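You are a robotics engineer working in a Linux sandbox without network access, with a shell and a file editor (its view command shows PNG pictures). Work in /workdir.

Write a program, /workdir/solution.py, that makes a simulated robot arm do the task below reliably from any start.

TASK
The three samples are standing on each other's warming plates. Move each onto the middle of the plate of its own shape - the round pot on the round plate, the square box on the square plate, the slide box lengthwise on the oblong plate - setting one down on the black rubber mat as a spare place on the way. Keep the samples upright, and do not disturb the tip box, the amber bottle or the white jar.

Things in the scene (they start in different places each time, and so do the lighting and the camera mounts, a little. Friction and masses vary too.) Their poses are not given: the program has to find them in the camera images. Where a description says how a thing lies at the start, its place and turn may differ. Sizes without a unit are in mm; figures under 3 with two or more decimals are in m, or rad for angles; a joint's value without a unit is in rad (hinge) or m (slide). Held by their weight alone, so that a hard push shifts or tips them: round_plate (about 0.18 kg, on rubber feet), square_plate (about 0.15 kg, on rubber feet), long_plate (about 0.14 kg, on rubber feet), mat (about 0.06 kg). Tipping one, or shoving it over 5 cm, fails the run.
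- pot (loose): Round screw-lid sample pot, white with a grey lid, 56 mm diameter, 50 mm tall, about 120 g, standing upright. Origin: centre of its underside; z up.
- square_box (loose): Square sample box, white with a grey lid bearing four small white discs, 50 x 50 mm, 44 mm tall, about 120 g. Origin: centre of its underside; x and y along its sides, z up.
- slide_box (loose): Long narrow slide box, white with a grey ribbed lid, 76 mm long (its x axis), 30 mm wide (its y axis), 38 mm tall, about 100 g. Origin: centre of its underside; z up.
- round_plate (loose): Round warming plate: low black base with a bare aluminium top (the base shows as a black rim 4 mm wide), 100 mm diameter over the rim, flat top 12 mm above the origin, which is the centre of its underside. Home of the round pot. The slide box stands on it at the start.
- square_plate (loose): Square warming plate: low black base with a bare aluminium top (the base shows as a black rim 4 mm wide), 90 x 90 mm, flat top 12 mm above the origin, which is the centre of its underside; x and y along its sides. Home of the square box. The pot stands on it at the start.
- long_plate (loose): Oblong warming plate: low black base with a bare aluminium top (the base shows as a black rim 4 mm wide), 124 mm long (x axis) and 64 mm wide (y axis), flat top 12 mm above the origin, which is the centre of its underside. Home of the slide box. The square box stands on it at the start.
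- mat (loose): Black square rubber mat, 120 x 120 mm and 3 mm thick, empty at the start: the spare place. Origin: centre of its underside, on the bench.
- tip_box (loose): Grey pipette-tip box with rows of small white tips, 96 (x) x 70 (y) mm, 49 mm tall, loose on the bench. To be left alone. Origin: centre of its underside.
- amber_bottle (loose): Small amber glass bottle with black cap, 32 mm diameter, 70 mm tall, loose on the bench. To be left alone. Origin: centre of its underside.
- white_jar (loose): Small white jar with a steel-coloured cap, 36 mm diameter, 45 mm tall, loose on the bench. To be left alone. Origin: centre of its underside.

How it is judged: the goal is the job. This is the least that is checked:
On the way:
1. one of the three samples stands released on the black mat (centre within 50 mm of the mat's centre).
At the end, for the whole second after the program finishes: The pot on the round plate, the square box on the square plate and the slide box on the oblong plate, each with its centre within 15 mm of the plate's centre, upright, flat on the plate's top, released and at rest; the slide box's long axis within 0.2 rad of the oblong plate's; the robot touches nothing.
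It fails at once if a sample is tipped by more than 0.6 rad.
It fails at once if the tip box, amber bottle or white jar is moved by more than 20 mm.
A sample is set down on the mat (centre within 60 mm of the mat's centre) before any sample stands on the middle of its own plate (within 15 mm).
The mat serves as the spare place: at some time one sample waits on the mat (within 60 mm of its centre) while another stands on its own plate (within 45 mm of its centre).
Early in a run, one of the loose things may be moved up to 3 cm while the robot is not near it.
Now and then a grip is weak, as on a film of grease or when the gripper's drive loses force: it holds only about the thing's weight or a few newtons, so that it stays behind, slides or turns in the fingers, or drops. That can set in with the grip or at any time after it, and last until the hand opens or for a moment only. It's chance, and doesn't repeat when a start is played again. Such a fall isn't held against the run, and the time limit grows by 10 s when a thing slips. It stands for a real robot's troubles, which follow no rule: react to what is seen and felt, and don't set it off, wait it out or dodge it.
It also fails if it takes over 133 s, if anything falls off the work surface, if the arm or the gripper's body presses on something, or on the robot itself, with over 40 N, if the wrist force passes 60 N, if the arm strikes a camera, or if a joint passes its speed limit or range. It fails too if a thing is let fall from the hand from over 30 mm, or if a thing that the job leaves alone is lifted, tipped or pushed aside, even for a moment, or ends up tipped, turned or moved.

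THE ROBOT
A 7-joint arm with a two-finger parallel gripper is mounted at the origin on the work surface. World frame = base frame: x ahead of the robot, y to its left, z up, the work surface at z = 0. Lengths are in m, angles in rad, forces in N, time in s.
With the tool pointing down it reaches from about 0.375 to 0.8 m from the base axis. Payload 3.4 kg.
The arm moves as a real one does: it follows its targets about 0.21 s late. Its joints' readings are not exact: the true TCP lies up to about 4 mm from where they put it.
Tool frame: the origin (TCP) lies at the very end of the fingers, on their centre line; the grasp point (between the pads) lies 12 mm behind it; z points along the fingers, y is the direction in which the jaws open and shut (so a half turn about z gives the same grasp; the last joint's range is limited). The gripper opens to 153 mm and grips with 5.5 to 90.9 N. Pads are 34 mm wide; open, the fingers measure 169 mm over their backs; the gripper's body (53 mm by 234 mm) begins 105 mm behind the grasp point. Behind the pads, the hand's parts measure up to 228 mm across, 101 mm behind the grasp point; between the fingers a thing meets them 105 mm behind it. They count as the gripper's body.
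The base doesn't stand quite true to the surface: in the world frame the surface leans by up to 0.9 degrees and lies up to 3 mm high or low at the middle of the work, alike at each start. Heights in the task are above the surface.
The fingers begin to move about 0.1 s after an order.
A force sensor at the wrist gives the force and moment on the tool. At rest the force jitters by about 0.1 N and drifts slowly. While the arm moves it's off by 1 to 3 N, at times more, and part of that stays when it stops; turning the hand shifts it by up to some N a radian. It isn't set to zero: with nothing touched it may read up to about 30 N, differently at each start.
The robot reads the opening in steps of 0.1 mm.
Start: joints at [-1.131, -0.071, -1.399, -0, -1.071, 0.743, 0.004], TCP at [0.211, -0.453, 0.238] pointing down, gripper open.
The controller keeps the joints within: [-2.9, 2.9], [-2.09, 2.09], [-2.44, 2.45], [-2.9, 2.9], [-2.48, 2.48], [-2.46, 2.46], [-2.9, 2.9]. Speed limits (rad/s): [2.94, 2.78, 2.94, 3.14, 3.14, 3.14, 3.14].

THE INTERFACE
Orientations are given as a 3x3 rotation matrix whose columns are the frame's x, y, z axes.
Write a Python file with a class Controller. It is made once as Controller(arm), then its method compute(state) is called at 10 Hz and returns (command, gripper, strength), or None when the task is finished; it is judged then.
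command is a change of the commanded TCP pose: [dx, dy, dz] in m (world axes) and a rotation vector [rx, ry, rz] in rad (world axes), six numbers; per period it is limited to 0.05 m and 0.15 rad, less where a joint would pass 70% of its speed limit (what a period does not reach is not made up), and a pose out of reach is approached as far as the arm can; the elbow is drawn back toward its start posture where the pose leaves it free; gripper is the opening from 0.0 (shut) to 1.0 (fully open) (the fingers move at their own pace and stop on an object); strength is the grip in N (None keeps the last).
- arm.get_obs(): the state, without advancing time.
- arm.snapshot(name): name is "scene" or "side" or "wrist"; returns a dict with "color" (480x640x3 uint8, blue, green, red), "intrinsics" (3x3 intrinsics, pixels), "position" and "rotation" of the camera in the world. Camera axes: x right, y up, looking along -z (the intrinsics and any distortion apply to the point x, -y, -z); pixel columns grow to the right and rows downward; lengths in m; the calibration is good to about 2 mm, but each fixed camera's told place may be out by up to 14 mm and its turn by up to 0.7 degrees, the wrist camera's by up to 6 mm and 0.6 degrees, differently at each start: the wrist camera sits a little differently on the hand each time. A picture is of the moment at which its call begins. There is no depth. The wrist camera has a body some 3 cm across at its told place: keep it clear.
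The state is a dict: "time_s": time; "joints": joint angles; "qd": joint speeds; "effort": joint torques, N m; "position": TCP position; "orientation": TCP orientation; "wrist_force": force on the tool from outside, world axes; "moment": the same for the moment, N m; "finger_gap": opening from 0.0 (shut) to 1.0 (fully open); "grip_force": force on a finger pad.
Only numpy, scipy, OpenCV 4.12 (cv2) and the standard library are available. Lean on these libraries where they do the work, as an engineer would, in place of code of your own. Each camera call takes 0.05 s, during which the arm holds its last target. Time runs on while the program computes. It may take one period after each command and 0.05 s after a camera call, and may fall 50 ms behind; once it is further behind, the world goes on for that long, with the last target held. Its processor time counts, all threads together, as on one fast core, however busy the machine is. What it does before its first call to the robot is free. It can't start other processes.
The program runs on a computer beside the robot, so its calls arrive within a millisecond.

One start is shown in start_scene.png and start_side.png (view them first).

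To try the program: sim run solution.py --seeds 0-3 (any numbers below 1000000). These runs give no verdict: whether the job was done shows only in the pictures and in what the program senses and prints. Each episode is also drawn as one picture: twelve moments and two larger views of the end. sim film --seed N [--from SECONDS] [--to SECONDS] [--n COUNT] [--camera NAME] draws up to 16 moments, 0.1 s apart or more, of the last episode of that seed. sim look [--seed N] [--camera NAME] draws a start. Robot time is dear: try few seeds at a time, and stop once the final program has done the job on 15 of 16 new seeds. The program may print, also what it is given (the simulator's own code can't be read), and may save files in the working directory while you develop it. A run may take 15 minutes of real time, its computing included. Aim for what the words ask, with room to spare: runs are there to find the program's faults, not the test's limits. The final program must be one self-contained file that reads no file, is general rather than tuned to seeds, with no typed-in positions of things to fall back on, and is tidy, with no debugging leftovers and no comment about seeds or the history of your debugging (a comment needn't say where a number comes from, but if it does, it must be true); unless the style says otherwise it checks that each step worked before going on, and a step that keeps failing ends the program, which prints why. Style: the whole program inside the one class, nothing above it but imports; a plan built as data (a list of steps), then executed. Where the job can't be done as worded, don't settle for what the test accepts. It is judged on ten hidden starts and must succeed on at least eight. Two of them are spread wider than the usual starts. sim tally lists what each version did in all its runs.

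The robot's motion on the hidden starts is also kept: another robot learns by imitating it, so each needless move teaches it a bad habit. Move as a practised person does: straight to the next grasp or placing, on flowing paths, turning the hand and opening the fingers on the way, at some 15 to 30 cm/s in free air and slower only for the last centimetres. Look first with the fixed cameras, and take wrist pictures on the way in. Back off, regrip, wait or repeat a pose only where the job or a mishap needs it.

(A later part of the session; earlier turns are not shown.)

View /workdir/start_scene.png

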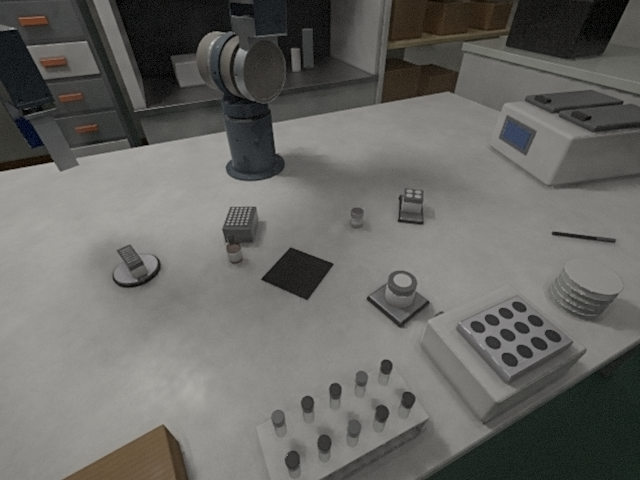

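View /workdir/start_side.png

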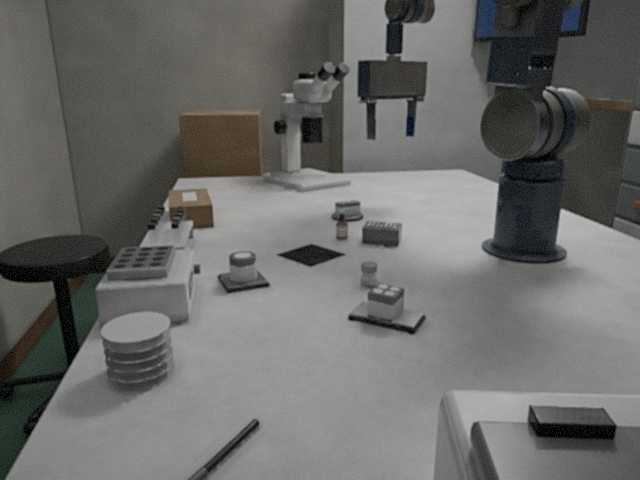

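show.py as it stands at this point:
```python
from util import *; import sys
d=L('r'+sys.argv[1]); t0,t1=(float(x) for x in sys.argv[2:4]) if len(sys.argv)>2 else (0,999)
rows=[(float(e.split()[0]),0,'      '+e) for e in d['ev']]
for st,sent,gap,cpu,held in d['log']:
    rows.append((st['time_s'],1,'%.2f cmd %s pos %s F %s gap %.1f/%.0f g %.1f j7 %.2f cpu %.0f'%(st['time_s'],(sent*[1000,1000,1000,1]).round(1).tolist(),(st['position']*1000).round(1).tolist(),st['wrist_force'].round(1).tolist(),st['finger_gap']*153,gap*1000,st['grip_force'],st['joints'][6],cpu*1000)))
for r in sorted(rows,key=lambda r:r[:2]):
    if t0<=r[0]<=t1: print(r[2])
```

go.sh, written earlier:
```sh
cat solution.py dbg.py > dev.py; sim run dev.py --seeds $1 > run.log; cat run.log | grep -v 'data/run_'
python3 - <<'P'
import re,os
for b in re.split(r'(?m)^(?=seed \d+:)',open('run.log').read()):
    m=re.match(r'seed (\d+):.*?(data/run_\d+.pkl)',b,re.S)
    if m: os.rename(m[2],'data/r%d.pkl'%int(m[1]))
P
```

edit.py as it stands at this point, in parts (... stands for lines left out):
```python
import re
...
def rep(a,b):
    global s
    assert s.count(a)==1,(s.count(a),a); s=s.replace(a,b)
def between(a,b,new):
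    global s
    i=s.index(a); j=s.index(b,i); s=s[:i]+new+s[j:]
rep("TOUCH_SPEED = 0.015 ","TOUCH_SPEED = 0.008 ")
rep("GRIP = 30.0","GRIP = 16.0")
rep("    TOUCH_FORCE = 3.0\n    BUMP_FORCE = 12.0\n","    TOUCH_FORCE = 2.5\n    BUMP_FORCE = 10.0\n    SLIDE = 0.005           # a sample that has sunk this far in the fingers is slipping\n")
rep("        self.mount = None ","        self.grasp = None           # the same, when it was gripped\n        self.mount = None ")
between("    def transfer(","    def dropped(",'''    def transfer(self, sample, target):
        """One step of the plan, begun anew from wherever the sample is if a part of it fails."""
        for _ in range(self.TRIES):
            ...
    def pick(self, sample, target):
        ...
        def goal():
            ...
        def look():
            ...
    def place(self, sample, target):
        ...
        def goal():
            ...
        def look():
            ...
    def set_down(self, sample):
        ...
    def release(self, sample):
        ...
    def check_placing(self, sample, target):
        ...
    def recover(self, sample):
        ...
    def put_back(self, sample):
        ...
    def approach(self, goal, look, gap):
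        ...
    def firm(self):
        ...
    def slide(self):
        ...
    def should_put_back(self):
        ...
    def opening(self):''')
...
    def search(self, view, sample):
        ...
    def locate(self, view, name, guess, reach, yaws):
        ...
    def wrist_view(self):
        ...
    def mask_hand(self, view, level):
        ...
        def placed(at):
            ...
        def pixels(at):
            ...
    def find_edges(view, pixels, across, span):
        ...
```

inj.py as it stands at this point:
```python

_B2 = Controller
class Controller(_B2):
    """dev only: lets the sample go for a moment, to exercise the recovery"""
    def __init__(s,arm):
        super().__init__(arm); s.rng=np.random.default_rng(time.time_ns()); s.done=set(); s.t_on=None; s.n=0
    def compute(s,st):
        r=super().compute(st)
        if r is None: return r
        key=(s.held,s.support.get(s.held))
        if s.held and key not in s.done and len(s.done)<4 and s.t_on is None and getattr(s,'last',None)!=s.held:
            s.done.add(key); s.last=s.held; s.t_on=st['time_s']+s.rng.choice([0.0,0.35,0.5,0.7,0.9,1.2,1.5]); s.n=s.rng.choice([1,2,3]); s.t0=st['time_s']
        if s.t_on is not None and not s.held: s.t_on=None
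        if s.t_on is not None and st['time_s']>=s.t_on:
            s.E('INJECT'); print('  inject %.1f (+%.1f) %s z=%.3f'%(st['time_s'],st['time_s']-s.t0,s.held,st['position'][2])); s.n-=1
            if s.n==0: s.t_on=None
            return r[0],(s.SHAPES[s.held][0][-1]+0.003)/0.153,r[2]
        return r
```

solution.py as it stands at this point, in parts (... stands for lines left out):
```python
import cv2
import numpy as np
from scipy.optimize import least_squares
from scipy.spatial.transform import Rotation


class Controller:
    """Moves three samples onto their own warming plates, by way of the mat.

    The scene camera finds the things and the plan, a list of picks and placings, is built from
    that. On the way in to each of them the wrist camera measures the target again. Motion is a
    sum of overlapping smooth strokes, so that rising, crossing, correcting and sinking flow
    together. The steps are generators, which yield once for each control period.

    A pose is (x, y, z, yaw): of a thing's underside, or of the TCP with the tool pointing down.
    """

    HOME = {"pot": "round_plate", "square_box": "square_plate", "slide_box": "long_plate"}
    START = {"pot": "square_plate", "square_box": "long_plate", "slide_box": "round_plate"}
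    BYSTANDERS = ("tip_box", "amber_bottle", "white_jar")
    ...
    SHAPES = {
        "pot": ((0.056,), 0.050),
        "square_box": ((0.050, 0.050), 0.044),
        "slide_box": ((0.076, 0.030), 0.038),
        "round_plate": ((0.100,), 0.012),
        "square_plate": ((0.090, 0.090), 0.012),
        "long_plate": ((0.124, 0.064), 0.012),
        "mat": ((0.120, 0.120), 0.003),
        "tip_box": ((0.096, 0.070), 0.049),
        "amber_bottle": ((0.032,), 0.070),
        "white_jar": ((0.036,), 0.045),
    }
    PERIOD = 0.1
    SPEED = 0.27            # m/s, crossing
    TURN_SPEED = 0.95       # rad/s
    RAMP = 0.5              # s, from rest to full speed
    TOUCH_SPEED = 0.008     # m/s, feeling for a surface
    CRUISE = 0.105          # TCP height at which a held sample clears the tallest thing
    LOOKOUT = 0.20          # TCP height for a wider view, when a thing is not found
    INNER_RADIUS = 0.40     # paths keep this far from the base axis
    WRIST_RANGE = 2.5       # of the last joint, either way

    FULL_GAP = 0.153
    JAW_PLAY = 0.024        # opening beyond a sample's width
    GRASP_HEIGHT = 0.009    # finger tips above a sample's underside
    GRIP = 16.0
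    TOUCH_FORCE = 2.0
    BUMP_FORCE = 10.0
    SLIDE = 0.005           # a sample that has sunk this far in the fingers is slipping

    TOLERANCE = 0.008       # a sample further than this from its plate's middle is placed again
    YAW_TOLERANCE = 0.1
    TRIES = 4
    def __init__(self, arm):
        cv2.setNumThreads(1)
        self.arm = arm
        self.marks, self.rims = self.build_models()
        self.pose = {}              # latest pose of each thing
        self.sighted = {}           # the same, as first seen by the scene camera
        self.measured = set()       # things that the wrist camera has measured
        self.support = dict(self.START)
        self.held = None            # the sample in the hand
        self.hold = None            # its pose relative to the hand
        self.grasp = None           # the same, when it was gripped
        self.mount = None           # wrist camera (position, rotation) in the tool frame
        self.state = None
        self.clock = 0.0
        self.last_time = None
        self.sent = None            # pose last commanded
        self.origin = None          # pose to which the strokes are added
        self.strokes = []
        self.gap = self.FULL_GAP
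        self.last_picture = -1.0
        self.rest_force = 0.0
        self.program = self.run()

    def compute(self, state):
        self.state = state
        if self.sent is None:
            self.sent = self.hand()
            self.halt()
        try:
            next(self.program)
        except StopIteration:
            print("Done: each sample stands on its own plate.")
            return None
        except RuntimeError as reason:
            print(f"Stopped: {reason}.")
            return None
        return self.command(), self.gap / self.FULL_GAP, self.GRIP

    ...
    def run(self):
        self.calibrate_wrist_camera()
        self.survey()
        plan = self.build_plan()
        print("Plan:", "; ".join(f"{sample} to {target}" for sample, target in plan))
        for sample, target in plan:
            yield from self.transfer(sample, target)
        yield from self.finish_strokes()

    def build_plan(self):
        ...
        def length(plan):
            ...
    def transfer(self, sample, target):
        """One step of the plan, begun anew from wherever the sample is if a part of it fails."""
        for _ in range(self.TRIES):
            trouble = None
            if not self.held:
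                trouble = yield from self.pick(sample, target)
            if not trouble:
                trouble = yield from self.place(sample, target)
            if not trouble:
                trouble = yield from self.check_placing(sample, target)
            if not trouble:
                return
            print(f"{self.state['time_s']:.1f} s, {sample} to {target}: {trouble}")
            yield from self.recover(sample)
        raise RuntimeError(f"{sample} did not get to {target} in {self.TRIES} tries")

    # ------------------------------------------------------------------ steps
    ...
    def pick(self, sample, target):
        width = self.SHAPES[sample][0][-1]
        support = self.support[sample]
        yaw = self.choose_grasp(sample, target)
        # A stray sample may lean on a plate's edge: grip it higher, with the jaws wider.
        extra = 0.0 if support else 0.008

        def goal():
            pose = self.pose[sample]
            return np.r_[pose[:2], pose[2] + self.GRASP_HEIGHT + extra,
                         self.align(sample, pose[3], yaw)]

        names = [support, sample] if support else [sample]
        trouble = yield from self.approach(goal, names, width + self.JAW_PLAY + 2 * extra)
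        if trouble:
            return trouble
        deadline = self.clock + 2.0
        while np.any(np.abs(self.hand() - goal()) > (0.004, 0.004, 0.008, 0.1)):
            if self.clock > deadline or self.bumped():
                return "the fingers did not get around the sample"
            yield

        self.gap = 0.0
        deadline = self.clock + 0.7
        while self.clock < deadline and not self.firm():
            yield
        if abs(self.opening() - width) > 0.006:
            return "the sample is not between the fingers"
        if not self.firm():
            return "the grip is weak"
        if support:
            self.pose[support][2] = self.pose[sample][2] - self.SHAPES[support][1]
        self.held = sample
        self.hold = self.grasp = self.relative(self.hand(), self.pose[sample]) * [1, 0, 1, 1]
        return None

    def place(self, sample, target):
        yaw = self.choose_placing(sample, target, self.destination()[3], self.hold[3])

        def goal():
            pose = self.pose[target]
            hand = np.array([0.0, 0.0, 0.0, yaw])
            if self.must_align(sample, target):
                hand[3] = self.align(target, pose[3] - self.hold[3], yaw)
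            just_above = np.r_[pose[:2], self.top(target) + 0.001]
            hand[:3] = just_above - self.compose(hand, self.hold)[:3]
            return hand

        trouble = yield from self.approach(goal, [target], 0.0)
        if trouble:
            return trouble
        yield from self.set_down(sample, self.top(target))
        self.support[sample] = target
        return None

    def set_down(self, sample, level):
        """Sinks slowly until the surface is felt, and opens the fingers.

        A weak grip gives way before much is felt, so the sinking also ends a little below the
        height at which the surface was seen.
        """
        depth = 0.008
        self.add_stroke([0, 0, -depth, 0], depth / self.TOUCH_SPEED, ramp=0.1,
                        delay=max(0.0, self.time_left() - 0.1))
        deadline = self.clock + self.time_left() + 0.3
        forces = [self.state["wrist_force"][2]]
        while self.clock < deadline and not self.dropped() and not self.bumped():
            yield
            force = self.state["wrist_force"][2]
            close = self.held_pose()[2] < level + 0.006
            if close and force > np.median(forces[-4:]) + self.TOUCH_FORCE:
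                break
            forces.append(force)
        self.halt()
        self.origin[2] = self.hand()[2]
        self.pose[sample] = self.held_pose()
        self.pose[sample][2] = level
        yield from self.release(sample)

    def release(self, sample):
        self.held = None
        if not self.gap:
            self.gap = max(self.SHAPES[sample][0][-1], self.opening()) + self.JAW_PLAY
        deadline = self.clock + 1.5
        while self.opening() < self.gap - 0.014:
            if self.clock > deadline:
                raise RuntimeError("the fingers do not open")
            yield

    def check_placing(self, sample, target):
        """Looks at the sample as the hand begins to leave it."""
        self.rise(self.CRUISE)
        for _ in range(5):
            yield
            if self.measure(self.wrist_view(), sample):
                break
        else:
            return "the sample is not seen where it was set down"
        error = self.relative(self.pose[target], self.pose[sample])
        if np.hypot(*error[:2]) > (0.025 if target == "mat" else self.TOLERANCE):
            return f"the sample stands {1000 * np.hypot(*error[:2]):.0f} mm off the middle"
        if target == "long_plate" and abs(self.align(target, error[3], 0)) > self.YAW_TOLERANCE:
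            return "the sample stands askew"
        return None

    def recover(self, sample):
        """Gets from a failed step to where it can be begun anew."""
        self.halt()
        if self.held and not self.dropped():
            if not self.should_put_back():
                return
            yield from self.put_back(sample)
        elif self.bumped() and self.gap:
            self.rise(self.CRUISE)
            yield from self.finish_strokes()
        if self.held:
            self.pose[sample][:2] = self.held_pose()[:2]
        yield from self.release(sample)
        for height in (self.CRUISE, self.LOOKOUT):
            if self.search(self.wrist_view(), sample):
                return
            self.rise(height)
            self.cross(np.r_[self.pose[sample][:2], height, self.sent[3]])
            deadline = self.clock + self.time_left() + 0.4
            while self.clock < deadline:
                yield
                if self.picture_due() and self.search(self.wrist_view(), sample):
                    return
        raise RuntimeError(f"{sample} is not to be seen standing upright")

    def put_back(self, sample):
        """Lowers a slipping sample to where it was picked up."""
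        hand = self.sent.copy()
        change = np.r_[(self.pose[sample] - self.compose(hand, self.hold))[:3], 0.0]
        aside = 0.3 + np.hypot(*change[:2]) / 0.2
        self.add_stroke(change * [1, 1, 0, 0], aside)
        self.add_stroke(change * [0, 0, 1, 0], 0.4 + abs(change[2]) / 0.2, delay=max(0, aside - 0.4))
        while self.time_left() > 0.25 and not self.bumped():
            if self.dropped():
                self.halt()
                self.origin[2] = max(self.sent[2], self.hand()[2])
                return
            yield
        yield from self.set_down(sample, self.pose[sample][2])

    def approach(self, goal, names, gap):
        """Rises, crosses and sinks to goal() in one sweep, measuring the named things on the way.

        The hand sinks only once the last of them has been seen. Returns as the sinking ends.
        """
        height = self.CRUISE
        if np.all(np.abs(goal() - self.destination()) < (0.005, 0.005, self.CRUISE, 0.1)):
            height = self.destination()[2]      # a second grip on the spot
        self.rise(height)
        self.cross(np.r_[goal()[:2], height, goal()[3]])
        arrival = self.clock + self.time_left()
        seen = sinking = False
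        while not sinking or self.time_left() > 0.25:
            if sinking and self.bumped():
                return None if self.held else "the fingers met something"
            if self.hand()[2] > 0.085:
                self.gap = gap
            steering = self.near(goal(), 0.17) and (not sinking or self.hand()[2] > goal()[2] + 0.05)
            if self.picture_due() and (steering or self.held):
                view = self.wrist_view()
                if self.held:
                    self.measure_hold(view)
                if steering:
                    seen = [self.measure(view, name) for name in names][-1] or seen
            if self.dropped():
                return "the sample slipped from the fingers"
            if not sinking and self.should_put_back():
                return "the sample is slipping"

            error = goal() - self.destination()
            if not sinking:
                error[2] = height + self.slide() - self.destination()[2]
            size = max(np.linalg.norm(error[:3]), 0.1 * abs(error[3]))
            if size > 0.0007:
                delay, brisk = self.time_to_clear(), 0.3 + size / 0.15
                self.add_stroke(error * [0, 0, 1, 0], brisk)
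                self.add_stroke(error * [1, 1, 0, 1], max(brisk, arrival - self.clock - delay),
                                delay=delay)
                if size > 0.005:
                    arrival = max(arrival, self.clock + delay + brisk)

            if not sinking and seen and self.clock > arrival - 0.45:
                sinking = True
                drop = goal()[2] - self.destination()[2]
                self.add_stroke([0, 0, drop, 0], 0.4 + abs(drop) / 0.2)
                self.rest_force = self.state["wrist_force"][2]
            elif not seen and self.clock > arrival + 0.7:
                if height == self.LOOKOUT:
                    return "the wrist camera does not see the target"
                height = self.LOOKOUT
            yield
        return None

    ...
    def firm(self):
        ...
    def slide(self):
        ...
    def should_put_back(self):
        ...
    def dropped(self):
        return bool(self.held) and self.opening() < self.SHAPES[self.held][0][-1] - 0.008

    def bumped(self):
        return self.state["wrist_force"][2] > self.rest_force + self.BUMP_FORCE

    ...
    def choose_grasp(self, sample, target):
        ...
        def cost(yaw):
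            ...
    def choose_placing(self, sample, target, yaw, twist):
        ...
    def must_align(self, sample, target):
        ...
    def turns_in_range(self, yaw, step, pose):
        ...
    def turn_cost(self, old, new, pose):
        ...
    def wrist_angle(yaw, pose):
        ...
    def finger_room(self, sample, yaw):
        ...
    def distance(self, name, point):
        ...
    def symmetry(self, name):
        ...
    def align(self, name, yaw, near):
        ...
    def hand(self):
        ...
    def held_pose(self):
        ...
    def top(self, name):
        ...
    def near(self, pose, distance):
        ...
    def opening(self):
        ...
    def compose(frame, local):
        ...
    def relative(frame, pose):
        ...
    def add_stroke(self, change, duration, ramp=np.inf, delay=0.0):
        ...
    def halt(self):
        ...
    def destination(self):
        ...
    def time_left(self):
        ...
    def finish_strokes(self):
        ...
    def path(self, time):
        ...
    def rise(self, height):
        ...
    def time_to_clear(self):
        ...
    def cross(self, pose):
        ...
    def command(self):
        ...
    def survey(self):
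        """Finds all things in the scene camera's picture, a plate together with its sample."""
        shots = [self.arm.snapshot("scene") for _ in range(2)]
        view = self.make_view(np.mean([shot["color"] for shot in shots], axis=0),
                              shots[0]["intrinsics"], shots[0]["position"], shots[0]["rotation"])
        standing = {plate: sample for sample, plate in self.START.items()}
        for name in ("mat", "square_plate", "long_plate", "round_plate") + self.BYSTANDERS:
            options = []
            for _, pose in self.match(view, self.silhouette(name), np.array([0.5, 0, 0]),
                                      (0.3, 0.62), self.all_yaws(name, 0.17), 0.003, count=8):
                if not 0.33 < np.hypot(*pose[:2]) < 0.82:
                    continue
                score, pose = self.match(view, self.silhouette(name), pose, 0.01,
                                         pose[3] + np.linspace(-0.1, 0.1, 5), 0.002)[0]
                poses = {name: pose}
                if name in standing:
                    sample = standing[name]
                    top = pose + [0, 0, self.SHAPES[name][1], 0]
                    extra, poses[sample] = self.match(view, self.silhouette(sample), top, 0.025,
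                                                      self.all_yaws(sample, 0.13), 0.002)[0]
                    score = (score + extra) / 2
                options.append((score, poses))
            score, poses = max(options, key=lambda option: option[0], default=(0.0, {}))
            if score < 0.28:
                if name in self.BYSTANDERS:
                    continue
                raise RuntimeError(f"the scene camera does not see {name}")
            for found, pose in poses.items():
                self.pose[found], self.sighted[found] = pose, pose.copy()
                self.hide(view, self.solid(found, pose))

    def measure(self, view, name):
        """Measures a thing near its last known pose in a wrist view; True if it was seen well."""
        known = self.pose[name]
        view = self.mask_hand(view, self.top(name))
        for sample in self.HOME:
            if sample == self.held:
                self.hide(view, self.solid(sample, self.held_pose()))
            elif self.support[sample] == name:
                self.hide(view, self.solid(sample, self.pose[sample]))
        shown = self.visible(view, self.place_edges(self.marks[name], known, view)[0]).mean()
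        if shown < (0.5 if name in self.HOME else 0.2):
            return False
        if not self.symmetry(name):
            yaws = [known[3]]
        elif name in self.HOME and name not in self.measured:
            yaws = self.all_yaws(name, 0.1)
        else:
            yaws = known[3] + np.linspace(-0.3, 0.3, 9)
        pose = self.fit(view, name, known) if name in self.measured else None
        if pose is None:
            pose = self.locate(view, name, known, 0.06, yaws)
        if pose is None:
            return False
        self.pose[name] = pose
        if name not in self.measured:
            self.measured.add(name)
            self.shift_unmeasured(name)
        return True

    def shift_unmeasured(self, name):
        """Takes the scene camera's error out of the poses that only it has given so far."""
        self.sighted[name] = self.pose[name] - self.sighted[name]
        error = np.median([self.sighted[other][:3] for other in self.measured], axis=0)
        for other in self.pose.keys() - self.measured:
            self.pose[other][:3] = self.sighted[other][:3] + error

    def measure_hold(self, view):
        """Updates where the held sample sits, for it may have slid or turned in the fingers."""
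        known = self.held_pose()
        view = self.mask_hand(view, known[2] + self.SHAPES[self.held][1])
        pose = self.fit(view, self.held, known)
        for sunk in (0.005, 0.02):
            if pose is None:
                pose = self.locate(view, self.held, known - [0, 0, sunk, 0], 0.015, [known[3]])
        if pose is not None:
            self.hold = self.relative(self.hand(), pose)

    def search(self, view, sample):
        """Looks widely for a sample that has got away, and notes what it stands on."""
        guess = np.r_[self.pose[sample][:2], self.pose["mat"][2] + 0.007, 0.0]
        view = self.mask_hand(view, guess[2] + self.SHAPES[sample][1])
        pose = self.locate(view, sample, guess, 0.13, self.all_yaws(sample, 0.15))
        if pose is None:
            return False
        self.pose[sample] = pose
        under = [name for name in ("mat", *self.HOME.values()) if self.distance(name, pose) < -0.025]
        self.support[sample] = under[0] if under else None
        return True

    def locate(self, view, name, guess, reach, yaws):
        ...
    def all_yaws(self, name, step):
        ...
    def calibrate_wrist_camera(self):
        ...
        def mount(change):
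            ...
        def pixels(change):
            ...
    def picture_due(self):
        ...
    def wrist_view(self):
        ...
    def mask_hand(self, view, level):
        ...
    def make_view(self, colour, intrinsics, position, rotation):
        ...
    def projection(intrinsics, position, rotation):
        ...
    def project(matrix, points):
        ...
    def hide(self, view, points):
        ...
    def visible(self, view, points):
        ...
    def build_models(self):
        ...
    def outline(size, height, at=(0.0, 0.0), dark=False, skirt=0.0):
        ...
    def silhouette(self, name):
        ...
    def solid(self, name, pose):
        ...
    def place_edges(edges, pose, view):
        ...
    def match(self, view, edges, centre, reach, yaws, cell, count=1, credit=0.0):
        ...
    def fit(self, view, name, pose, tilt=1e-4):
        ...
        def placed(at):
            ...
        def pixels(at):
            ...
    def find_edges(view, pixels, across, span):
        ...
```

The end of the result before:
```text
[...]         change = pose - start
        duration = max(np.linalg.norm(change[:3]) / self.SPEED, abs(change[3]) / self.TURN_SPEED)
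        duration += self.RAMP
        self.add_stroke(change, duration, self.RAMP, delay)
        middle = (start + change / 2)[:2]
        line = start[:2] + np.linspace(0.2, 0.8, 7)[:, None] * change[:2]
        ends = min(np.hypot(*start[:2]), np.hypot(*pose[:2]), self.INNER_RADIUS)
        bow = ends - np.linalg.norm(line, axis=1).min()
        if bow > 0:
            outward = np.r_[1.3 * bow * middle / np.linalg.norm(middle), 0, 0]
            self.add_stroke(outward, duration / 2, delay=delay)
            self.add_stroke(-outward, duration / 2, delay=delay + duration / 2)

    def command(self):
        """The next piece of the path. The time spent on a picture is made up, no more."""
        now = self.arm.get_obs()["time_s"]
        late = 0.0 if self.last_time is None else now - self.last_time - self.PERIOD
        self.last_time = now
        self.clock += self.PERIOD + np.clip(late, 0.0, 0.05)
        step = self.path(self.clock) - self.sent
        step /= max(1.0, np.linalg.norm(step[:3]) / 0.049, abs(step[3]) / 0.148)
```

```bash
cd /workdir; cat > edit4.py <<'E'
exec(open('edit.py').read().split('rep("TOUCH_SPEED')[0])
rep("import cv2\n","from collections import deque\n\nimport cv2\n")
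rep('''    The scene camera finds the things and the plan, a list of picks and placings, is built from
    that. On the way in to each of them the wrist camera measures the target again. Motion is a
    sum of overlapping smooth strokes, so that rising, crossing, correcting and sinking flow
    together. The steps are generators, which yield once for each control period.
''','''    The scene camera finds the things, and from that the plan is built: a list of (sample, target)
    steps. On the way in to each grasp and placing, the wrist camera measures the goal afresh.
    Motion is a sum of overlapping smooth strokes, so that rising, crossing, correcting and sinking
    flow together. The steps are generators, which yield once for each control period.
''')
rep("    WRIST_RANGE = 2.5       # of the last joint, either way\n","    WRIST_RANGE = 2.5       # of the last joint, either way, as planned\n    WRIST_LIMIT = 2.8       # the same, after corrections\n")
rep("        self.measured = set()       # things that the wrist camera has measured\n","        self.measured = {}          # for things the wrist camera has seen: the error of that sighting\n")
rep("        self.support = dict(self.START)\n","        self.support = dict(self.START)     # what each sample stands on; None if it has strayed\n")
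rep("        self.rest_force = 0.0\n","        self.forces = deque(maxlen=5)       # latest upward forces on the tool\n        self.rest_force = 0.0       # that force when the hand began to sink\n")
rep("        if self.sent is None:\n",'        self.forces.append(state["wrist_force"][2])\n        if self.sent is None:\n')
rep('''            yield from self.transfer(sample, target)
''','''            yield from self.transfer(sample, target)
        self.rise(self.CRUISE)
''')
rep('''            yield from self.recover(sample)
''','''            yield from self.recover(sample)
            if not self.held and self.support[sample] == target and not self.misplaced(sample, target):
                return
''')
rep('''        yaw = self.choose_grasp(sample, target)
''','''        # The yaw follows the sample's. Seek it near enough to the wrist's middle to stay in range.
        middle = -self.wrist_angle(0.0, self.pose[sample])
        leeway = self.WRIST_LIMIT - self.symmetry(sample) / 2
        yaw = np.clip(self.choose_grasp(sample, target), middle - leeway, middle + leeway)
''')
rep('''        forces = [self.state["wrist_force"][2]]
''','')
rep('''            yield
            force = self.state["wrist_force"][2]
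            close = self.held_pose()[2] < level + 0.006
            if close and force > np.median(forces[-4:]) + self.TOUCH_FORCE:
                break
            forces.append(force)
''','''            close = self.held_pose()[2] < level + 0.006
            if close and self.forces[-1] > np.median(self.forces) + self.TOUCH_FORCE:
                break
            yield
''')
rep('''            if self.measure(self.wrist_view(), sample):
                break
        else:
            return "the sample is not seen where it was set down"
''','''            if self.measure(self.wrist_view(), sample):
                return self.misplaced(sample, target)
        return "the sample is not seen where it was set down"

    def misplaced(self, sample, target):
''')
rep('''        if np.all(np.abs(goal() - self.destination()) < (0.005, 0.005, self.CRUISE, 0.1)):
            height = self.destination()[2]      # a second grip on the spot
''','''        offset = np.abs(goal() - self.destination())
        if not self.held and offset[:2].max() < 0.005 and offset[3] < 0.1:
            height = self.destination()[2]      # a second grip on the spot needs no rise
''')
rep('''            if sinking and self.bumped():
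                return None if self.held else "the fingers met something"
''','''            above = self.hand()[2] - goal()[2]
            if sinking and self.bumped():
                return None if self.held and above < 0.025 else "something is in the way"
''')
rep("(not sinking or self.hand()[2] > goal()[2] + 0.05)","(not sinking or above > 0.05)")
rep('''self.rest_force = self.state["wrist_force"][2]''','''self.rest_force = np.median(self.forces)''')
rep('''return self.state["wrist_force"][2] > self.rest_force''','''return self.forces[-1] > self.rest_force''')
between('''        self.pose[name] = pose
        if name not in self.measured:''',"    def measure_hold",'''        self.note(name, pose)
        return True

    def note(self, name, pose):
        """Keeps a wrist measurement, and corrects by it what only the scene camera has seen."""
        self.pose[name] = pose
        if name not in self.measured:
            self.measured[name] = (pose - self.sighted[name])[:3]
            error = np.median(list(self.measured.values()), axis=0)
            for other in self.pose.keys() - self.measured.keys():
                self.pose[other][:3] = self.sighted[other][:3] + error

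''')
rep('''        self.pose[sample] = pose
        under''','''        self.note(sample, pose)
        under''')
rep("if not 0.33 < np.hypot(*pose[:2]) < 0.82:","if not 0.33 < np.hypot(*pose[:2]) < 0.81:")
open('solution.py','w').write(s)
E
python3 edit4.py; sed -i 's/s.rng.choice(\[0.0,0.35,0.5,0.7,0.9,1.2,1.5\]); s.n=s.rng.choice(\[1,2,3\])/s.rng.choice([0.0,0.0,0.2,0.35,0.45,9,9]); s.n=s.rng.choice([2,4,6])/' inj.py
python3 - <<'E'
s=open('inj.py').read()
s=s.replace("        if s.t_on is not None and not s.held","        if s.t_on is not None and s.t_on>s.t0+8 and st['time_s']>s.t0+1.3 and st['position'][2]<0.095: s.t_on=st['time_s']; s.n=3\n        if s.t_on is not None and not s.held")
open('inj.py','w').write(s)
E
bash go.sh 13-15 inj.py
```

```text
seed 13: ran (11.53 s, 0.28 s of it while the program computed)
  peaks (forces smoothed over 0.04 s; joint_speed as a share of its limit): {'wrist_N': 9.93, 'joint_speed': 0.3}
  printed:
    Plan: pot to mat; square_box to square_plate; slide_box to long_plate; pot to round_plate
      inject 3.9 (+0.5) pot z=0.052
      inject 4.1 (+0.7) pot z=0.086
    4.2 s, pot to mat: the sample is slipping
      inject 4.2 (+0.8) pot z=0.098
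      inject 4.3 (+0.9) pot z=0.105
    7.9 s, pot to mat: the sample is not between the fingers
    8.9 s, pot to mat: the sample is not between the fingers
    9.9 s, pot to mat: the sample is not between the fingers
    Stopped: pot did not get to mat in 4 tries.
seed 14: stopped at 31.72 s: the force at the wrist passed 60 N (31.72 s, 0.53 s of it while the program computed)
  peaks (forces smoothed over 0.04 s; joint_speed as a share of its limit): {'wrist_N': 70.74, 'joint_speed': 0.48}
  printed:
    Plan: slide_box to mat; pot to round_plate; square_box to square_plate; slide_box to long_plate
      inject 4.2 (+0.0) slide_box z=0.023
      inject 4.4 (+0.2) slide_box z=0.023
    4.5 s, slide_box to mat: the sample is slipping
      inject 4.5 (+0.2) slide_box z=0.024
      inject 4.6 (+0.4) slide_box z=0.034
      8.8 placed slide_box on mat err [ 0.94 -0.55 -0.39 -0.52] touch dz -0.2
    12.3 s, pot to round_plate: the sample is slipping
      inject 12.5 (+0.4) pot z=0.036
      inject 12.6 (+0.5) pot z=0.042
      inject 12.7 (+0.6) pot z=0.041
      inject 12.8 (+0.7) pot z=0.036
      17.0 placed pot on round_plate err [ 0.98 -0.9  -0.57  0.  ] touch dz -0.8
      inject 21.2 (+1.4) square_box z=0.088
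      inject 21.3 (+1.5) square_box z=0.072
      inject 21.4 (+1.6) square_box z=0.053
      22.0 placed square_box on square_plate err [ 3.800e-01 -1.084e+01 -5.400e-01 -1.000e-02] touch dz 4.5
    22.0 s, square_box to square_plate: the sample stands 11 mm off the middle
      25.6 placed square_box on square_plate err [-0.04 -0.88 -0.32 -0.  ] touch dz -0.7
      inject 31.5 (+2.6) slide_box z=0.089
      inject 31.6 (+2.8) slide_box z=0.073
      inject 31.7 (+2.8) slide_box z=0.052
seed 15: stopped at 23.23 s: the force at the wrist passed 60 N (23.23 s, 0.44 s of it while the program computed)
  peaks (forces smoothed over 0.04 s; joint_speed as a share of its limit): {'wrist_N': 84.32, 'joint_speed': 0.32}
  printed:
    Plan: pot to mat; square_box to square_plate; slide_box to long_plate; pot to round_plate
      inject 5.6 (+0.5) pot z=0.052
      inject 5.7 (+0.6) pot z=0.086
    5.8 s, pot to mat: the sample is slipping
      inject 5.8 (+0.8) pot z=0.099
      inject 6.0 (+0.9) pot z=0.104
      10.5 placed pot on mat err [ 0.39 -0.23  3.46 -0.63] touch dz 3.3
      inject 13.5 (+0.2) square_box z=0.020
      inject 13.6 (+0.4) square_box z=0.031
    13.7 s, square_box to square_plate: the sample is slipping
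      18.8 placed square_box on square_plate err [ 1.23  0.29  0.4  -0.  ] touch dz 0.7
      inject 22.3 (+0.2) slide_box z=0.022
      inject 22.5 (+0.4) slide_box z=0.032
    22.6 s, slide_box to long_plate: the sample is slipping
      inject 22.6 (+0.5) slide_box z=0.050
      inject 22.7 (+0.7) slide_box z=0.084
      inject 22.8 (+0.8) slide_box z=0.093
      inject 22.9 (+0.9) slide_box z=0.089
seed 13 drawn, picture: /workdir/pics/film_45_13.png
seed 14 drawn, picture: /workdir/pics/film_45_14.png
seed 15 drawn, picture: /workdir/pics/film_45_15.png
3 run
```

```bash
cd /workdir; python3 show.py 13 3.6 9; sim film --seed 13 --from 4 --to 9 --n 12 --camera wrist;  sim film --seed 15 --from 22.2 --to 23.3 --n 12 --camera side
```

```text
      3.68 hold True [1.89, -0.45, -12.15, -2.01]
3.68 cmd [544.2, -176.3, 77.2, 2.0] pos [545.5, -180.5, 24.0] F [-2.0, 26.4, 5.4] gap 55.8/0 g 16.0 j7 0.82 cpu 13
3.83 cmd [542.2, -166.2, 95.9, 2.0] pos [543.7, -179.7, 34.7] F [-3.0, 26.6, 4.4] gap 55.8/0 g 16.0 j7 0.82 cpu 1
      3.93 hold True [1.7, -0.6, -12.1, -2.01]
      3.93 INJECT
3.93 cmd [536.4, -136.4, 104.9, 2.0] pos [543.1, -178.1, 52.3] F [-4.8, 25.7, 5.6] gap 55.8/0 g 16.0 j7 0.82 cpu 15
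      4.08 INJECT
4.08 cmd [531.4, -110.5, 105.0, 2.0] pos [546.9, -171.5, 85.8] F [-2.3, 24.5, 6.9] gap 55.8/0 g 16.0 j7 0.84 cpu 1
      4.18 hold False [1.7, -0.6, -12.1, -2.01]
      4.18 meas mat False [509.31, 0.88, -0.31, 1.41] hand [544.79, -157.54, 98.34, 2.0]
      4.18 INJECT
4.18 cmd [532.3, -115.4, 105.0, 2.0] pos [544.8, -157.5, 98.3] F [-1.7, 25.9, 7.2] gap 58.5/0 g 0.0 j7 0.86 cpu 25
      4.33 INJECT
4.33 cmd [535.1, -129.5, 105.0, 2.0] pos [535.9, -126.3, 104.6] F [-3.1, 29.2, 7.7] gap 58.9/0 g 0.0 j7 0.90 cpu 1
4.43 cmd [539.1, -150.1, 104.3, 2.0] pos [533.0, -117.7, 105.0] F [-3.0, 28.0, 8.1] gap 58.9/0 g 0.0 j7 0.91 cpu 1
4.53 cmd [542.8, -168.9, 98.7, 2.0] pos [533.6, -121.5, 105.0] F [-3.1, 28.1, 7.7] gap 58.9/0 g 0.0 j7 0.91 cpu 1
      4.63 release pot [536.41, -133.05, 12.03, 0.0]
4.63 cmd [542.8, -168.9, 104.9, 2.0] pos [536.6, -134.8, 104.9] F [-2.2, 28.0, 7.2] gap 45.2/80 g 0.0 j7 0.89 cpu 1
4.73 cmd [542.8, -168.9, 104.9, 2.0] pos [540.4, -152.3, 103.3] F [-2.6, 24.0, 6.5] gap 24.1/80 g 0.0 j7 0.87 cpu 1
4.83 cmd [542.8, -168.9, 104.9, 2.0] pos [541.3, -163.8, 102.3] F [-3.2, 25.6, 6.7] gap 37.8/80 g 0.0 j7 0.85 cpu 1
4.93 cmd [542.8, -168.9, 104.9, 2.0] pos [542.0, -167.9, 103.6] F [-2.9, 26.1, 7.5] gap 58.9/80 g 0.0 j7 0.84 cpu 1
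      5.03 search pot False [536.41, -133.05, 12.03, 0.0]
5.03 cmd [542.3, -166.1, 104.9, 2.0] pos [542.5, -168.4, 104.7] F [-2.9, 26.5, 7.6] gap 76.5/80 g 0.0 j7 0.84 cpu 23
5.18 cmd [540.9, -158.3, 104.9, 2.0] pos [542.6, -168.4, 105.0] F [-2.6, 26.9, 7.7] gap 79.8/80 g 0.0 j7 0.84 cpu 1
      5.28 search pot False [536.41, -133.05, 12.03, 0.0]
5.28 cmd [538.0, -142.2, 105.0, 2.0] pos [542.8, -167.9, 105.6] F [-2.6, 26.5, 7.3] gap 79.9/80 g 0.0 j7 0.84 cpu 19
5.43 cmd [536.8, -135.1, 105.0, 2.0] pos [542.1, -162.0, 106.1] F [-3.5, 26.4, 7.6] gap 80.1/80 g 0.0 j7 0.85 cpu 1
      5.53 search pot False [536.41, -133.05, 12.03, 0.0]
5.53 cmd [536.4, -133.1, 105.0, 2.0] pos [540.4, -153.8, 105.8] F [-2.8, 26.1, 8.4] gap 80.1/80 g 0.0 j7 0.86 cpu 25
5.68 cmd [536.4, -133.1, 105.0, 2.0] pos [537.6, -140.4, 105.6] F [-3.5, 27.0, 6.9] gap 80.1/80 g 0.0 j7 0.88 cpu 1
      5.78 search pot True [585.23, -124.01, 5.81, 0.0]
5.78 cmd [537.0, -132.9, 105.0, 2.0] pos [537.1, -136.2, 105.8] F [-2.1, 27.4, 7.0] gap 80.1/96 g 0.0 j7 0.89 cpu 31
5.93 cmd [539.1, -132.6, 105.0, 2.0] pos [537.0, -134.4, 105.9] F [-2.6, 26.8, 7.8] gap 80.1/96 g 0.0 j7 0.89 cpu 1
      6.03 meas pot True [585.36, -124.2, 5.82, 0.0] hand [537.02, -134.09, 105.82, 2.01]
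6.03 cmd [545.5, -131.4, 105.0, 2.2] pos [537.0, -134.1, 105.8] F [-2.5, 26.9, 7.8] gap 91.9/96 g 0.0 j7 0.89 cpu 17
6.18 cmd [551.2, -130.3, 105.0, 2.2] pos [538.1, -133.4, 105.6] F [-2.2, 26.9, 7.7] gap 95.8/96 g 0.0 j7 0.86 cpu 2
      6.28 meas pot True [585.29, -124.28, 6.18, 0.0] hand [541.01, -132.79, 105.58, 2.09]
6.28 cmd [560.0, -128.7, 105.0, 2.4] pos [541.0, -132.8, 105.6] F [-2.2, 26.7, 7.8] gap 96.0/96 g 0.0 j7 0.81 cpu 38
6.43 cmd [565.9, -127.6, 105.0, 2.5] pos [548.0, -131.6, 105.7] F [-2.5, 25.8, 7.5] gap 96.0/96 g 0.0 j7 0.72 cpu 1
      6.53 meas pot True [585.44, -123.7, 4.91, 0.0] hand [553.18, -130.55, 105.63, 2.28]
6.53 cmd [574.7, -126.0, 105.0, 2.6] pos [553.2, -130.6, 105.6] F [-0.8, 25.9, 7.4] gap 96.0/96 g 0.0 j7 0.63 cpu 20
6.68 cmd [579.7, -125.0, 104.0, 2.7] pos [562.1, -129.0, 105.6] F [-3.7, 24.6, 6.9] gap 96.0/96 g 0.0 j7 0.50 cpu 2
      6.78 meas pot True [584.79, -123.1, 2.82, 0.0] hand [567.65, -127.9, 105.57, 2.51]
6.78 cmd [584.0, -123.8, 91.0, 2.8] pos [567.7, -127.9, 105.6] F [-1.2, 24.3, 7.2] gap 96.0/96 g 0.0 j7 0.41 cpu 25
6.93 cmd [584.7, -123.2, 73.0, 2.8] pos [576.5, -126.4, 104.8] F [-3.2, 25.0, 7.7] gap 96.0/96 g 0.0 j7 0.29 cpu 1
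      7.03 meas pot True [584.29, -123.29, 2.63, 0.0] hand [581.1, -125.7, 100.42, 2.7]
7.03 cmd [584.8, -123.1, 43.3, 2.8] pos [581.1, -125.7, 100.4] F [-1.4, 22.5, 8.2] gap 96.0/96 g 0.0 j7 0.23 cpu 23
7.18 cmd [584.8, -123.1, 28.6, 2.8] pos [584.8, -124.6, 83.8] F [-2.4, 24.6, 8.8] gap 96.0/96 g 0.0 j7 0.17 cpu 1
7.28 cmd [584.8, -123.1, 21.3, 2.8] pos [586.3, -124.3, 67.1] F [-2.0, 24.3, 8.0] gap 96.0/96 g 0.0 j7 0.16 cpu 1
7.38 cmd [584.8, -123.1, 19.8, 2.8] pos [584.1, -123.6, 46.9] F [-1.7, 22.6, 7.5] gap 96.0/96 g 0.0 j7 0.15 cpu 1
7.48 cmd [584.8, -123.1, 19.8, 2.8] pos [582.0, -123.1, 31.5] F [-2.5, 24.0, 7.5] gap 96.0/96 g 0.0 j7 0.15 cpu 1
7.58 cmd [584.8, -123.1, 19.8, 2.8] pos [582.6, -123.1, 24.5] F [-2.5, 23.5, 6.8] gap 96.0/0 g 0.0 j7 0.15 cpu 1
7.68 cmd [584.8, -123.1, 19.8, 2.8] pos [584.7, -123.6, 23.0] F [-2.1, 24.5, 7.5] gap 96.0/0 g 0.0 j7 0.14 cpu 1
7.78 cmd [584.8, -123.1, 19.8, 2.8] pos [585.9, -123.8, 22.9] F [-1.8, 24.1, 8.0] gap 82.3/0 g 0.0 j7 0.14 cpu 1
      7.88 release pot [584.29, -123.29, 2.63, 0.0]
7.88 cmd [584.8, -123.1, 19.8, 2.8] pos [586.1, -123.8, 22.4] F [-3.0, 23.2, 11.4] gap 62.5/87 g 15.9 j7 0.14 cpu 1
7.98 cmd [584.8, -123.1, 19.8, 2.8] pos [586.1, -123.8, 22.3] F [-2.7, 24.6, 15.4] gap 62.4/87 g 15.8 j7 0.14 cpu 1
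      8.08 search pot True [584.52, -123.59, 4.59, 0.0]
8.08 cmd [584.7, -123.2, 19.8, 2.8] pos [585.9, -123.8, 21.7] F [-2.3, 23.9, 7.7] gap 76.1/87 g 0.0 j7 0.14 cpu 35
8.23 cmd [584.7, -123.3, 19.8, 2.8] pos [585.1, -123.6, 20.6] F [-2.1, 24.3, 7.6] gap 86.1/87 g 0.0 j7 0.14 cpu 1
      8.33 meas pot True [584.62, -123.72, 4.9, 0.0] hand [585.1, -123.58, 20.46, 2.79]
8.33 cmd [584.5, -123.6, 20.3, 2.8] pos [585.1, -123.6, 20.5] F [-2.2, 24.3, 7.5] gap 86.5/87 g 0.0 j7 0.14 cpu 23
8.48 cmd [584.5, -123.6, 21.3, 2.8] pos [585.0, -123.6, 20.4] F [-2.1, 24.1, 7.4] gap 86.5/87 g 0.0 j7 0.14 cpu 1
8.58 cmd [584.5, -123.6, 21.9, 2.8] pos [584.8, -123.5, 20.4] F [-1.9, 24.3, 7.6] gap 86.5/0 g 0.0 j7 0.14 cpu 1
8.68 cmd [584.5, -123.6, 21.9, 2.8] pos [584.4, -123.4, 20.4] F [-1.8, 24.3, 7.7] gap 86.5/0 g 0.0 j7 0.14 cpu 0
8.78 cmd [584.5, -123.6, 21.9, 2.8] pos [584.4, -123.5, 20.8] F [-2.2, 24.4, 7.6] gap 72.8/0 g 0.0 j7 0.14 cpu 1
      8.88 release pot [584.62, -123.72, 4.9, 0.0]
8.88 cmd [584.5, -123.6, 21.9, 2.8] pos [584.5, -123.7, 21.6] F [-2.3, 24.0, 6.5] gap 62.8/87 g 14.9 j7 0.14 cpu 1
8.98 cmd [584.5, -123.6, 21.9, 2.8] pos [584.6, -123.9, 22.1] F [-2.3, 24.2, 6.3] gap 62.8/87 g 14.9 j7 0.14 cpu 1
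picture: /workdir/pics/part_0_13.png
picture: /workdir/pics/part_1_15.png
```

View /workdir/pics/part_0_13.png

View /workdir/pics/part_1_15.png

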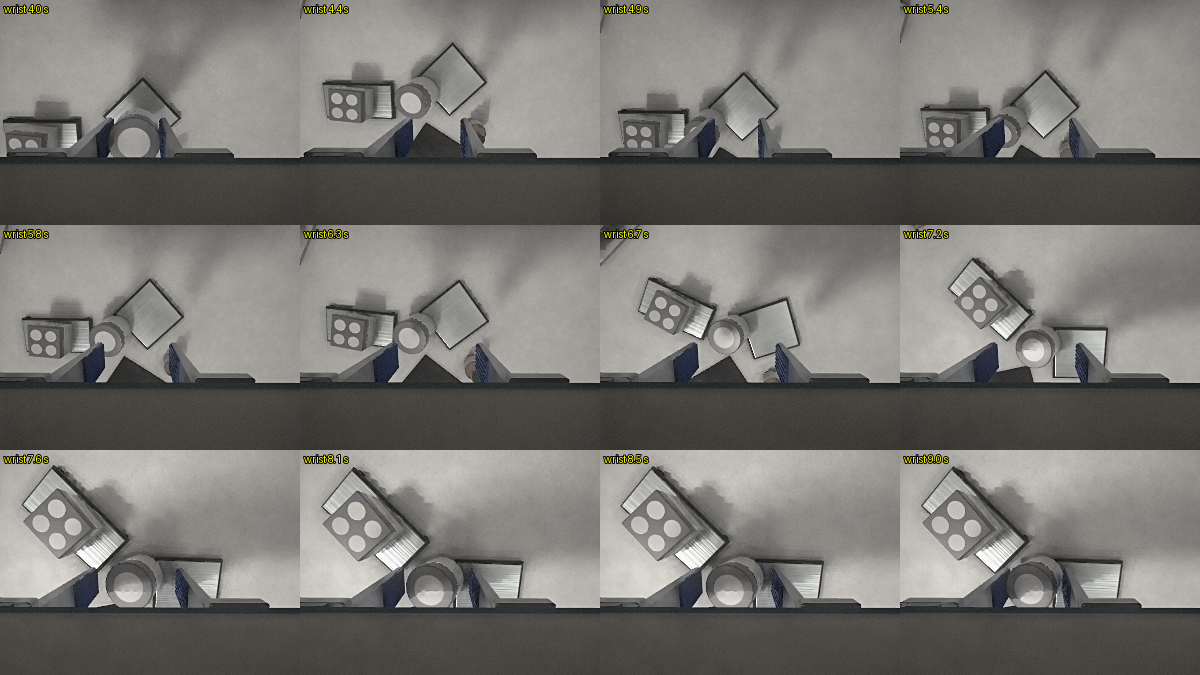

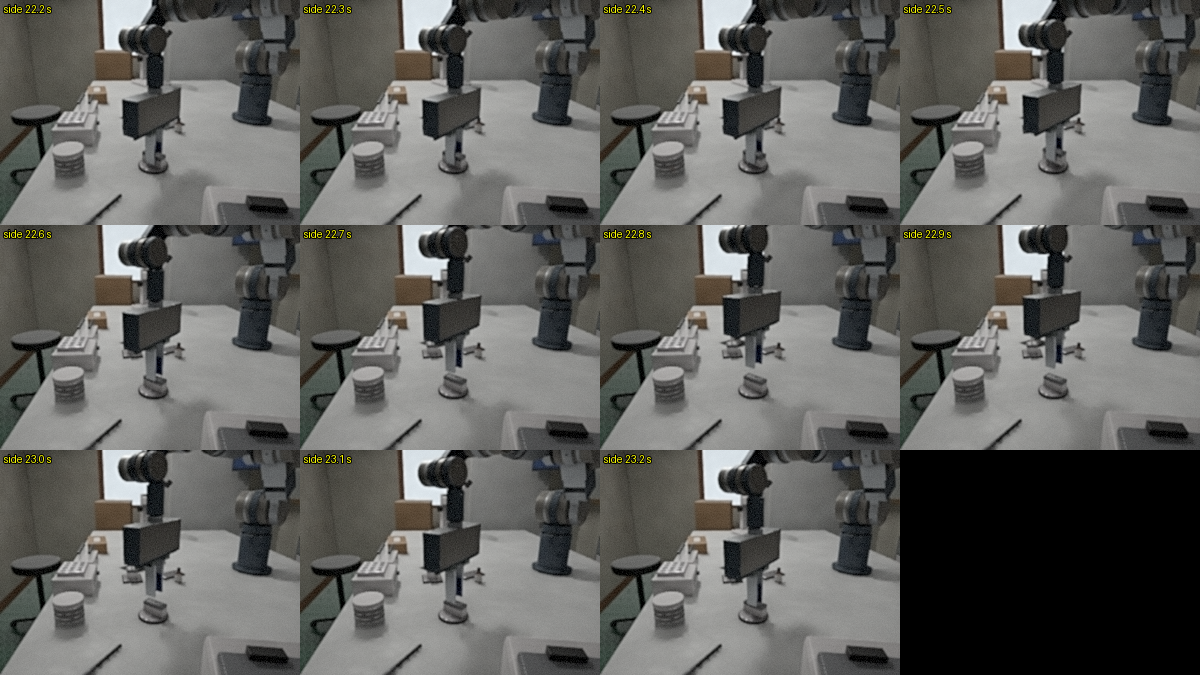

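```bash
cd /workdir; cat > edit5.py <<'E'
exec(open('edit.py').read().split('rep("TOUCH_SPEED')[0])
rep("    GRASP_HEIGHT =","    SQUEEZE = 0.007         # the jaws are told to shut only this far past it, to reopen quickly\n    GRASP_HEIGHT =")
rep("        self.gap = 0.0\n","        self.gap = width - self.SQUEEZE\n")
rep("if abs(self.opening() - width) > 0.006:","if not -0.003 < self.opening() - width < 0.006 + 2 * extra:")
rep("self.approach(goal, [target], 0.0)","self.approach(goal, [target], self.gap)")
rep('''        self.held = None
        if not self.gap:
            self.gap = max(self.SHAPES[sample][0][-1], self.opening()) + self.JAW_PLAY
''','''        self.held = None
        width = self.SHAPES[sample][0][-1]
        if self.gap < width:
            self.gap = max(width, self.opening()) + self.JAW_PLAY
''')
rep('''        elif self.bumped() and self.gap:
            self.rise(self.CRUISE)
            yield from self.finish_strokes()
        if self.held:
            self.pose[sample][:2] = self.held_pose()[:2]
''','''        elif not self.held and self.bumped():
            yield from self.release(sample)
            self.rise(self.CRUISE)
            yield from self.finish_strokes()
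        if self.held:
            # It has fallen out. Pull up at once, lest the fingers come down on it.
            self.halt()
            self.origin[2] = max(self.sent[2], min(self.hand()[2] + 0.02, self.CRUISE))
            self.pose[sample][:2] = self.held_pose()[:2]
''')
rep('''                self.halt()
                self.origin[2] = max(self.sent[2], self.hand()[2])
''','')
rep("0.4 + abs(change[2]) / 0.2, delay=max(0, aside - 0.4))","0.3 + abs(change[2]) / 0.1, ramp=0.3,\n                        delay=max(0.0, aside - 0.4))")
rep("self.SHAPES[self.held][0][-1] - 0.008","self.SHAPES[self.held][0][-1] - self.SQUEEZE / 2")
open('solution.py','w').write(s)
s=open('inj.py').read()
s=s.replace("s.n=s.rng.choice([2,4,6])","s.n=s.rng.choice([1,2])").replace("s.n=3","s.n=1")
open('inj.py','w').write(s)
E
python3 edit5.py; bash go.sh 13-15 inj.py; python3 show.py 13 3 4.6
```

```text
seed 13: ran (34.29 s, 0.39 s of it while the program computed)
  peaks (forces smoothed over 0.04 s; joint_speed as a share of its limit): {'wrist_N': 32.38, 'joint_speed': 0.4}
  printed:
    Plan: pot to mat; square_box to square_plate; slide_box to long_plate; pot to round_plate
      inject 5.4 (+1.9) pot z=0.084
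      6.0 placed pot on mat err [-0.72  0.42 -1.71  0.15] touch dz 17.5
      inject 8.1 (+0.0) square_box z=0.024
      inject 8.2 (+0.2) square_box z=0.024
    8.3 s, square_box to square_plate: the sample is slipping
    11.3 s, square_box to square_plate: the sample is slipping
      15.8 placed square_box on square_plate err [-0.37 -0.72 -0.21 -0.  ] touch dz -0.7
      inject 18.7 (+0.2) slide_box z=0.023
      inject 18.8 (+0.4) slide_box z=0.034
    18.9 s, slide_box to long_plate: the sample is slipping
      23.8 placed slide_box on long_plate err [ 0.64 -1.    0.9   0.  ] touch dz 0.4
      inject 27.7 (+1.5) pot z=0.087
      28.5 placed pot on round_plate err [-8.22 -4.98 -0.14  0.  ] touch dz 10.7
    28.5 s, pot to round_plate: the sample stands 10 mm off the middle
      32.2 placed pot on round_plate err [ 0.95 -0.12 -0.67  0.  ] touch dz -1.1
    Done: each sample stands on its own plate.
seed 14: ran (37.05 s, 0.4 s of it while the program computed)
  peaks (forces smoothed over 0.04 s; joint_speed as a share of its limit): {'wrist_N': 21.61, 'joint_speed': 0.47}
  printed:
    Plan: slide_box to mat; pot to round_plate; square_box to square_plate; slide_box to long_plate
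      inject 4.3 (+0.2) slide_box z=0.024
    4.6 s, slide_box to mat: the sample is slipping
      9.2 placed slide_box on mat err [ 0.8  -0.51 -0.73 -0.54] touch dz -0.4
      inject 12.8 (+0.2) pot z=0.026
      inject 12.9 (+0.4) pot z=0.036
    13.0 s, pot to round_plate: the sample is slipping
      17.9 placed pot on round_plate err [ 1.09 -0.68  0.09  0.  ] touch dz -0.3
      inject 20.8 (+0.0) square_box z=0.022
    21.0 s, square_box to square_plate: the sample is slipping
      25.4 placed square_box on square_plate err [-0.42 -0.75 -0.69 -0.  ] touch dz -1.0
      inject 28.9 (+0.4) slide_box z=0.025
    29.2 s, slide_box to long_plate: the sample is slipping
      35.0 placed slide_box on long_plate err [-0.47 -0.79 -0.41  0.  ] touch dz -0.2
    Done: each sample stands on its own plate.
seed 15: ran (32.2 s, 0.35 s of it while the program computed)
  peaks (forces smoothed over 0.04 s; joint_speed as a share of its limit): {'wrist_N': 30.12, 'joint_speed': 0.43}
  printed:
    Plan: pot to mat; square_box to square_plate; slide_box to long_plate; pot to round_plate
      inject 6.5 (+1.5) pot z=0.087
      7.2 placed pot on mat err [-2.29  2.59  2.46 -0.63] touch dz 18.4
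      inject 9.9 (+0.0) square_box z=0.020
    10.2 s, square_box to square_plate: the sample is slipping
      14.9 placed square_box on square_plate err [ 1.22 -0.01  0.33 -0.  ] touch dz 0.1
      inject 20.4 (+2.2) slide_box z=0.088
      21.1 placed slide_box on long_plate err [-1.7   0.68  0.75 -0.  ] touch dz 13.3
      inject 24.0 (+0.2) pot z=0.015
    24.2 s, pot to round_plate: the sample is slipping
      30.1 placed pot on round_plate err [0.95 0.72 2.74 0.  ] touch dz 2.5
    Done: each sample stands on its own plate.
seed 13 drawn, picture: /workdir/pics/film_48_13.png
seed 14 drawn, picture: /workdir/pics/film_48_14.png
seed 15 drawn, picture: /workdir/pics/film_48_15.png
3 run
3.04 cmd [544.9, -179.7, 20.8, 2.0] pos [542.3, -180.9, 42.2] F [-3.0, 26.7, 6.9] gap 80.1/80 g 0.0 j7 0.82 cpu 1
3.14 cmd [544.9, -179.7, 20.8, 2.0] pos [542.6, -180.6, 30.7] F [-4.4, 26.5, 7.8] gap 80.1/80 g 0.0 j7 0.82 cpu 0
3.24 cmd [544.9, -179.7, 20.8, 2.0] pos [543.3, -180.4, 25.1] F [-2.4, 26.6, 7.5] gap 80.1/49 g 0.0 j7 0.82 cpu 1
3.34 cmd [544.9, -179.7, 20.8, 2.0] pos [544.9, -180.5, 23.7] F [-2.8, 26.4, 7.5] gap 80.1/49 g 0.0 j7 0.82 cpu 1
3.44 cmd [544.9, -179.7, 20.8, 2.0] pos [545.8, -180.6, 23.5] F [-2.6, 26.4, 7.5] gap 66.2/49 g 0.0 j7 0.82 cpu 1
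      3.54 hold True [1.86, -0.44, -11.99, -2.01]
3.54 cmd [544.9, -179.7, 26.1, 2.0] pos [545.9, -180.6, 23.2] F [-4.4, 25.8, 17.7] gap 55.8/49 g 16.0 j7 0.82 cpu 14
3.69 cmd [544.9, -179.7, 41.6, 2.0] pos [546.0, -180.6, 23.1] F [-2.8, 26.4, 7.1] gap 55.8/49 g 16.0 j7 0.82 cpu 1
      3.79 hold True [1.76, -0.57, -11.8, -2.01]
3.79 cmd [544.2, -176.2, 77.0, 2.0] pos [545.3, -180.3, 23.6] F [-2.2, 26.6, 5.8] gap 55.8/49 g 16.0 j7 0.82 cpu 14
3.94 cmd [542.2, -166.2, 95.8, 2.0] pos [543.5, -179.5, 34.4] F [-3.8, 25.9, 5.5] gap 55.8/49 g 16.0 j7 0.82 cpu 1
      4.04 hold True [1.6, -0.75, -11.83, -2.01]
4.04 cmd [536.4, -136.4, 104.9, 2.0] pos [543.1, -178.1, 52.1] F [-4.4, 25.3, 4.8] gap 55.8/49 g 16.0 j7 0.82 cpu 13
4.19 cmd [531.3, -110.6, 105.0, 2.0] pos [546.9, -171.4, 85.6] F [-1.8, 25.7, 7.1] gap 55.8/49 g 16.0 j7 0.84 cpu 1
      4.29 hold True [2.05, -0.36, -11.94, -2.01]
      4.29 meas mat False [509.3, 0.86, -0.28, 1.41] hand [544.71, -157.53, 98.16, 2.0]
4.29 cmd [523.4, -70.9, 105.0, 2.0] pos [544.7, -157.5, 98.2] F [-2.6, 24.4, 7.0] gap 55.8/49 g 16.0 j7 0.86 cpu 16
4.44 cmd [518.2, -45.1, 105.0, 2.0] pos [535.6, -125.0, 104.5] F [-2.6, 23.9, 7.6] gap 55.8/49 g 16.0 j7 0.91 cpu 1
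      4.54 hold True [1.82, -0.6, -11.98, -2.01]
      4.54 meas mat False [509.3, 0.86, -0.28, 1.41] hand [530.6, -100.61, 105.84, 2.01]
4.54 cmd [512.1, -15.0, 105.0, 2.0] pos [530.6, -100.6, 105.8] F [-3.1, 25.4, 7.4] gap 55.8/49 g 16.0 j7 0.95 cpu 11
```

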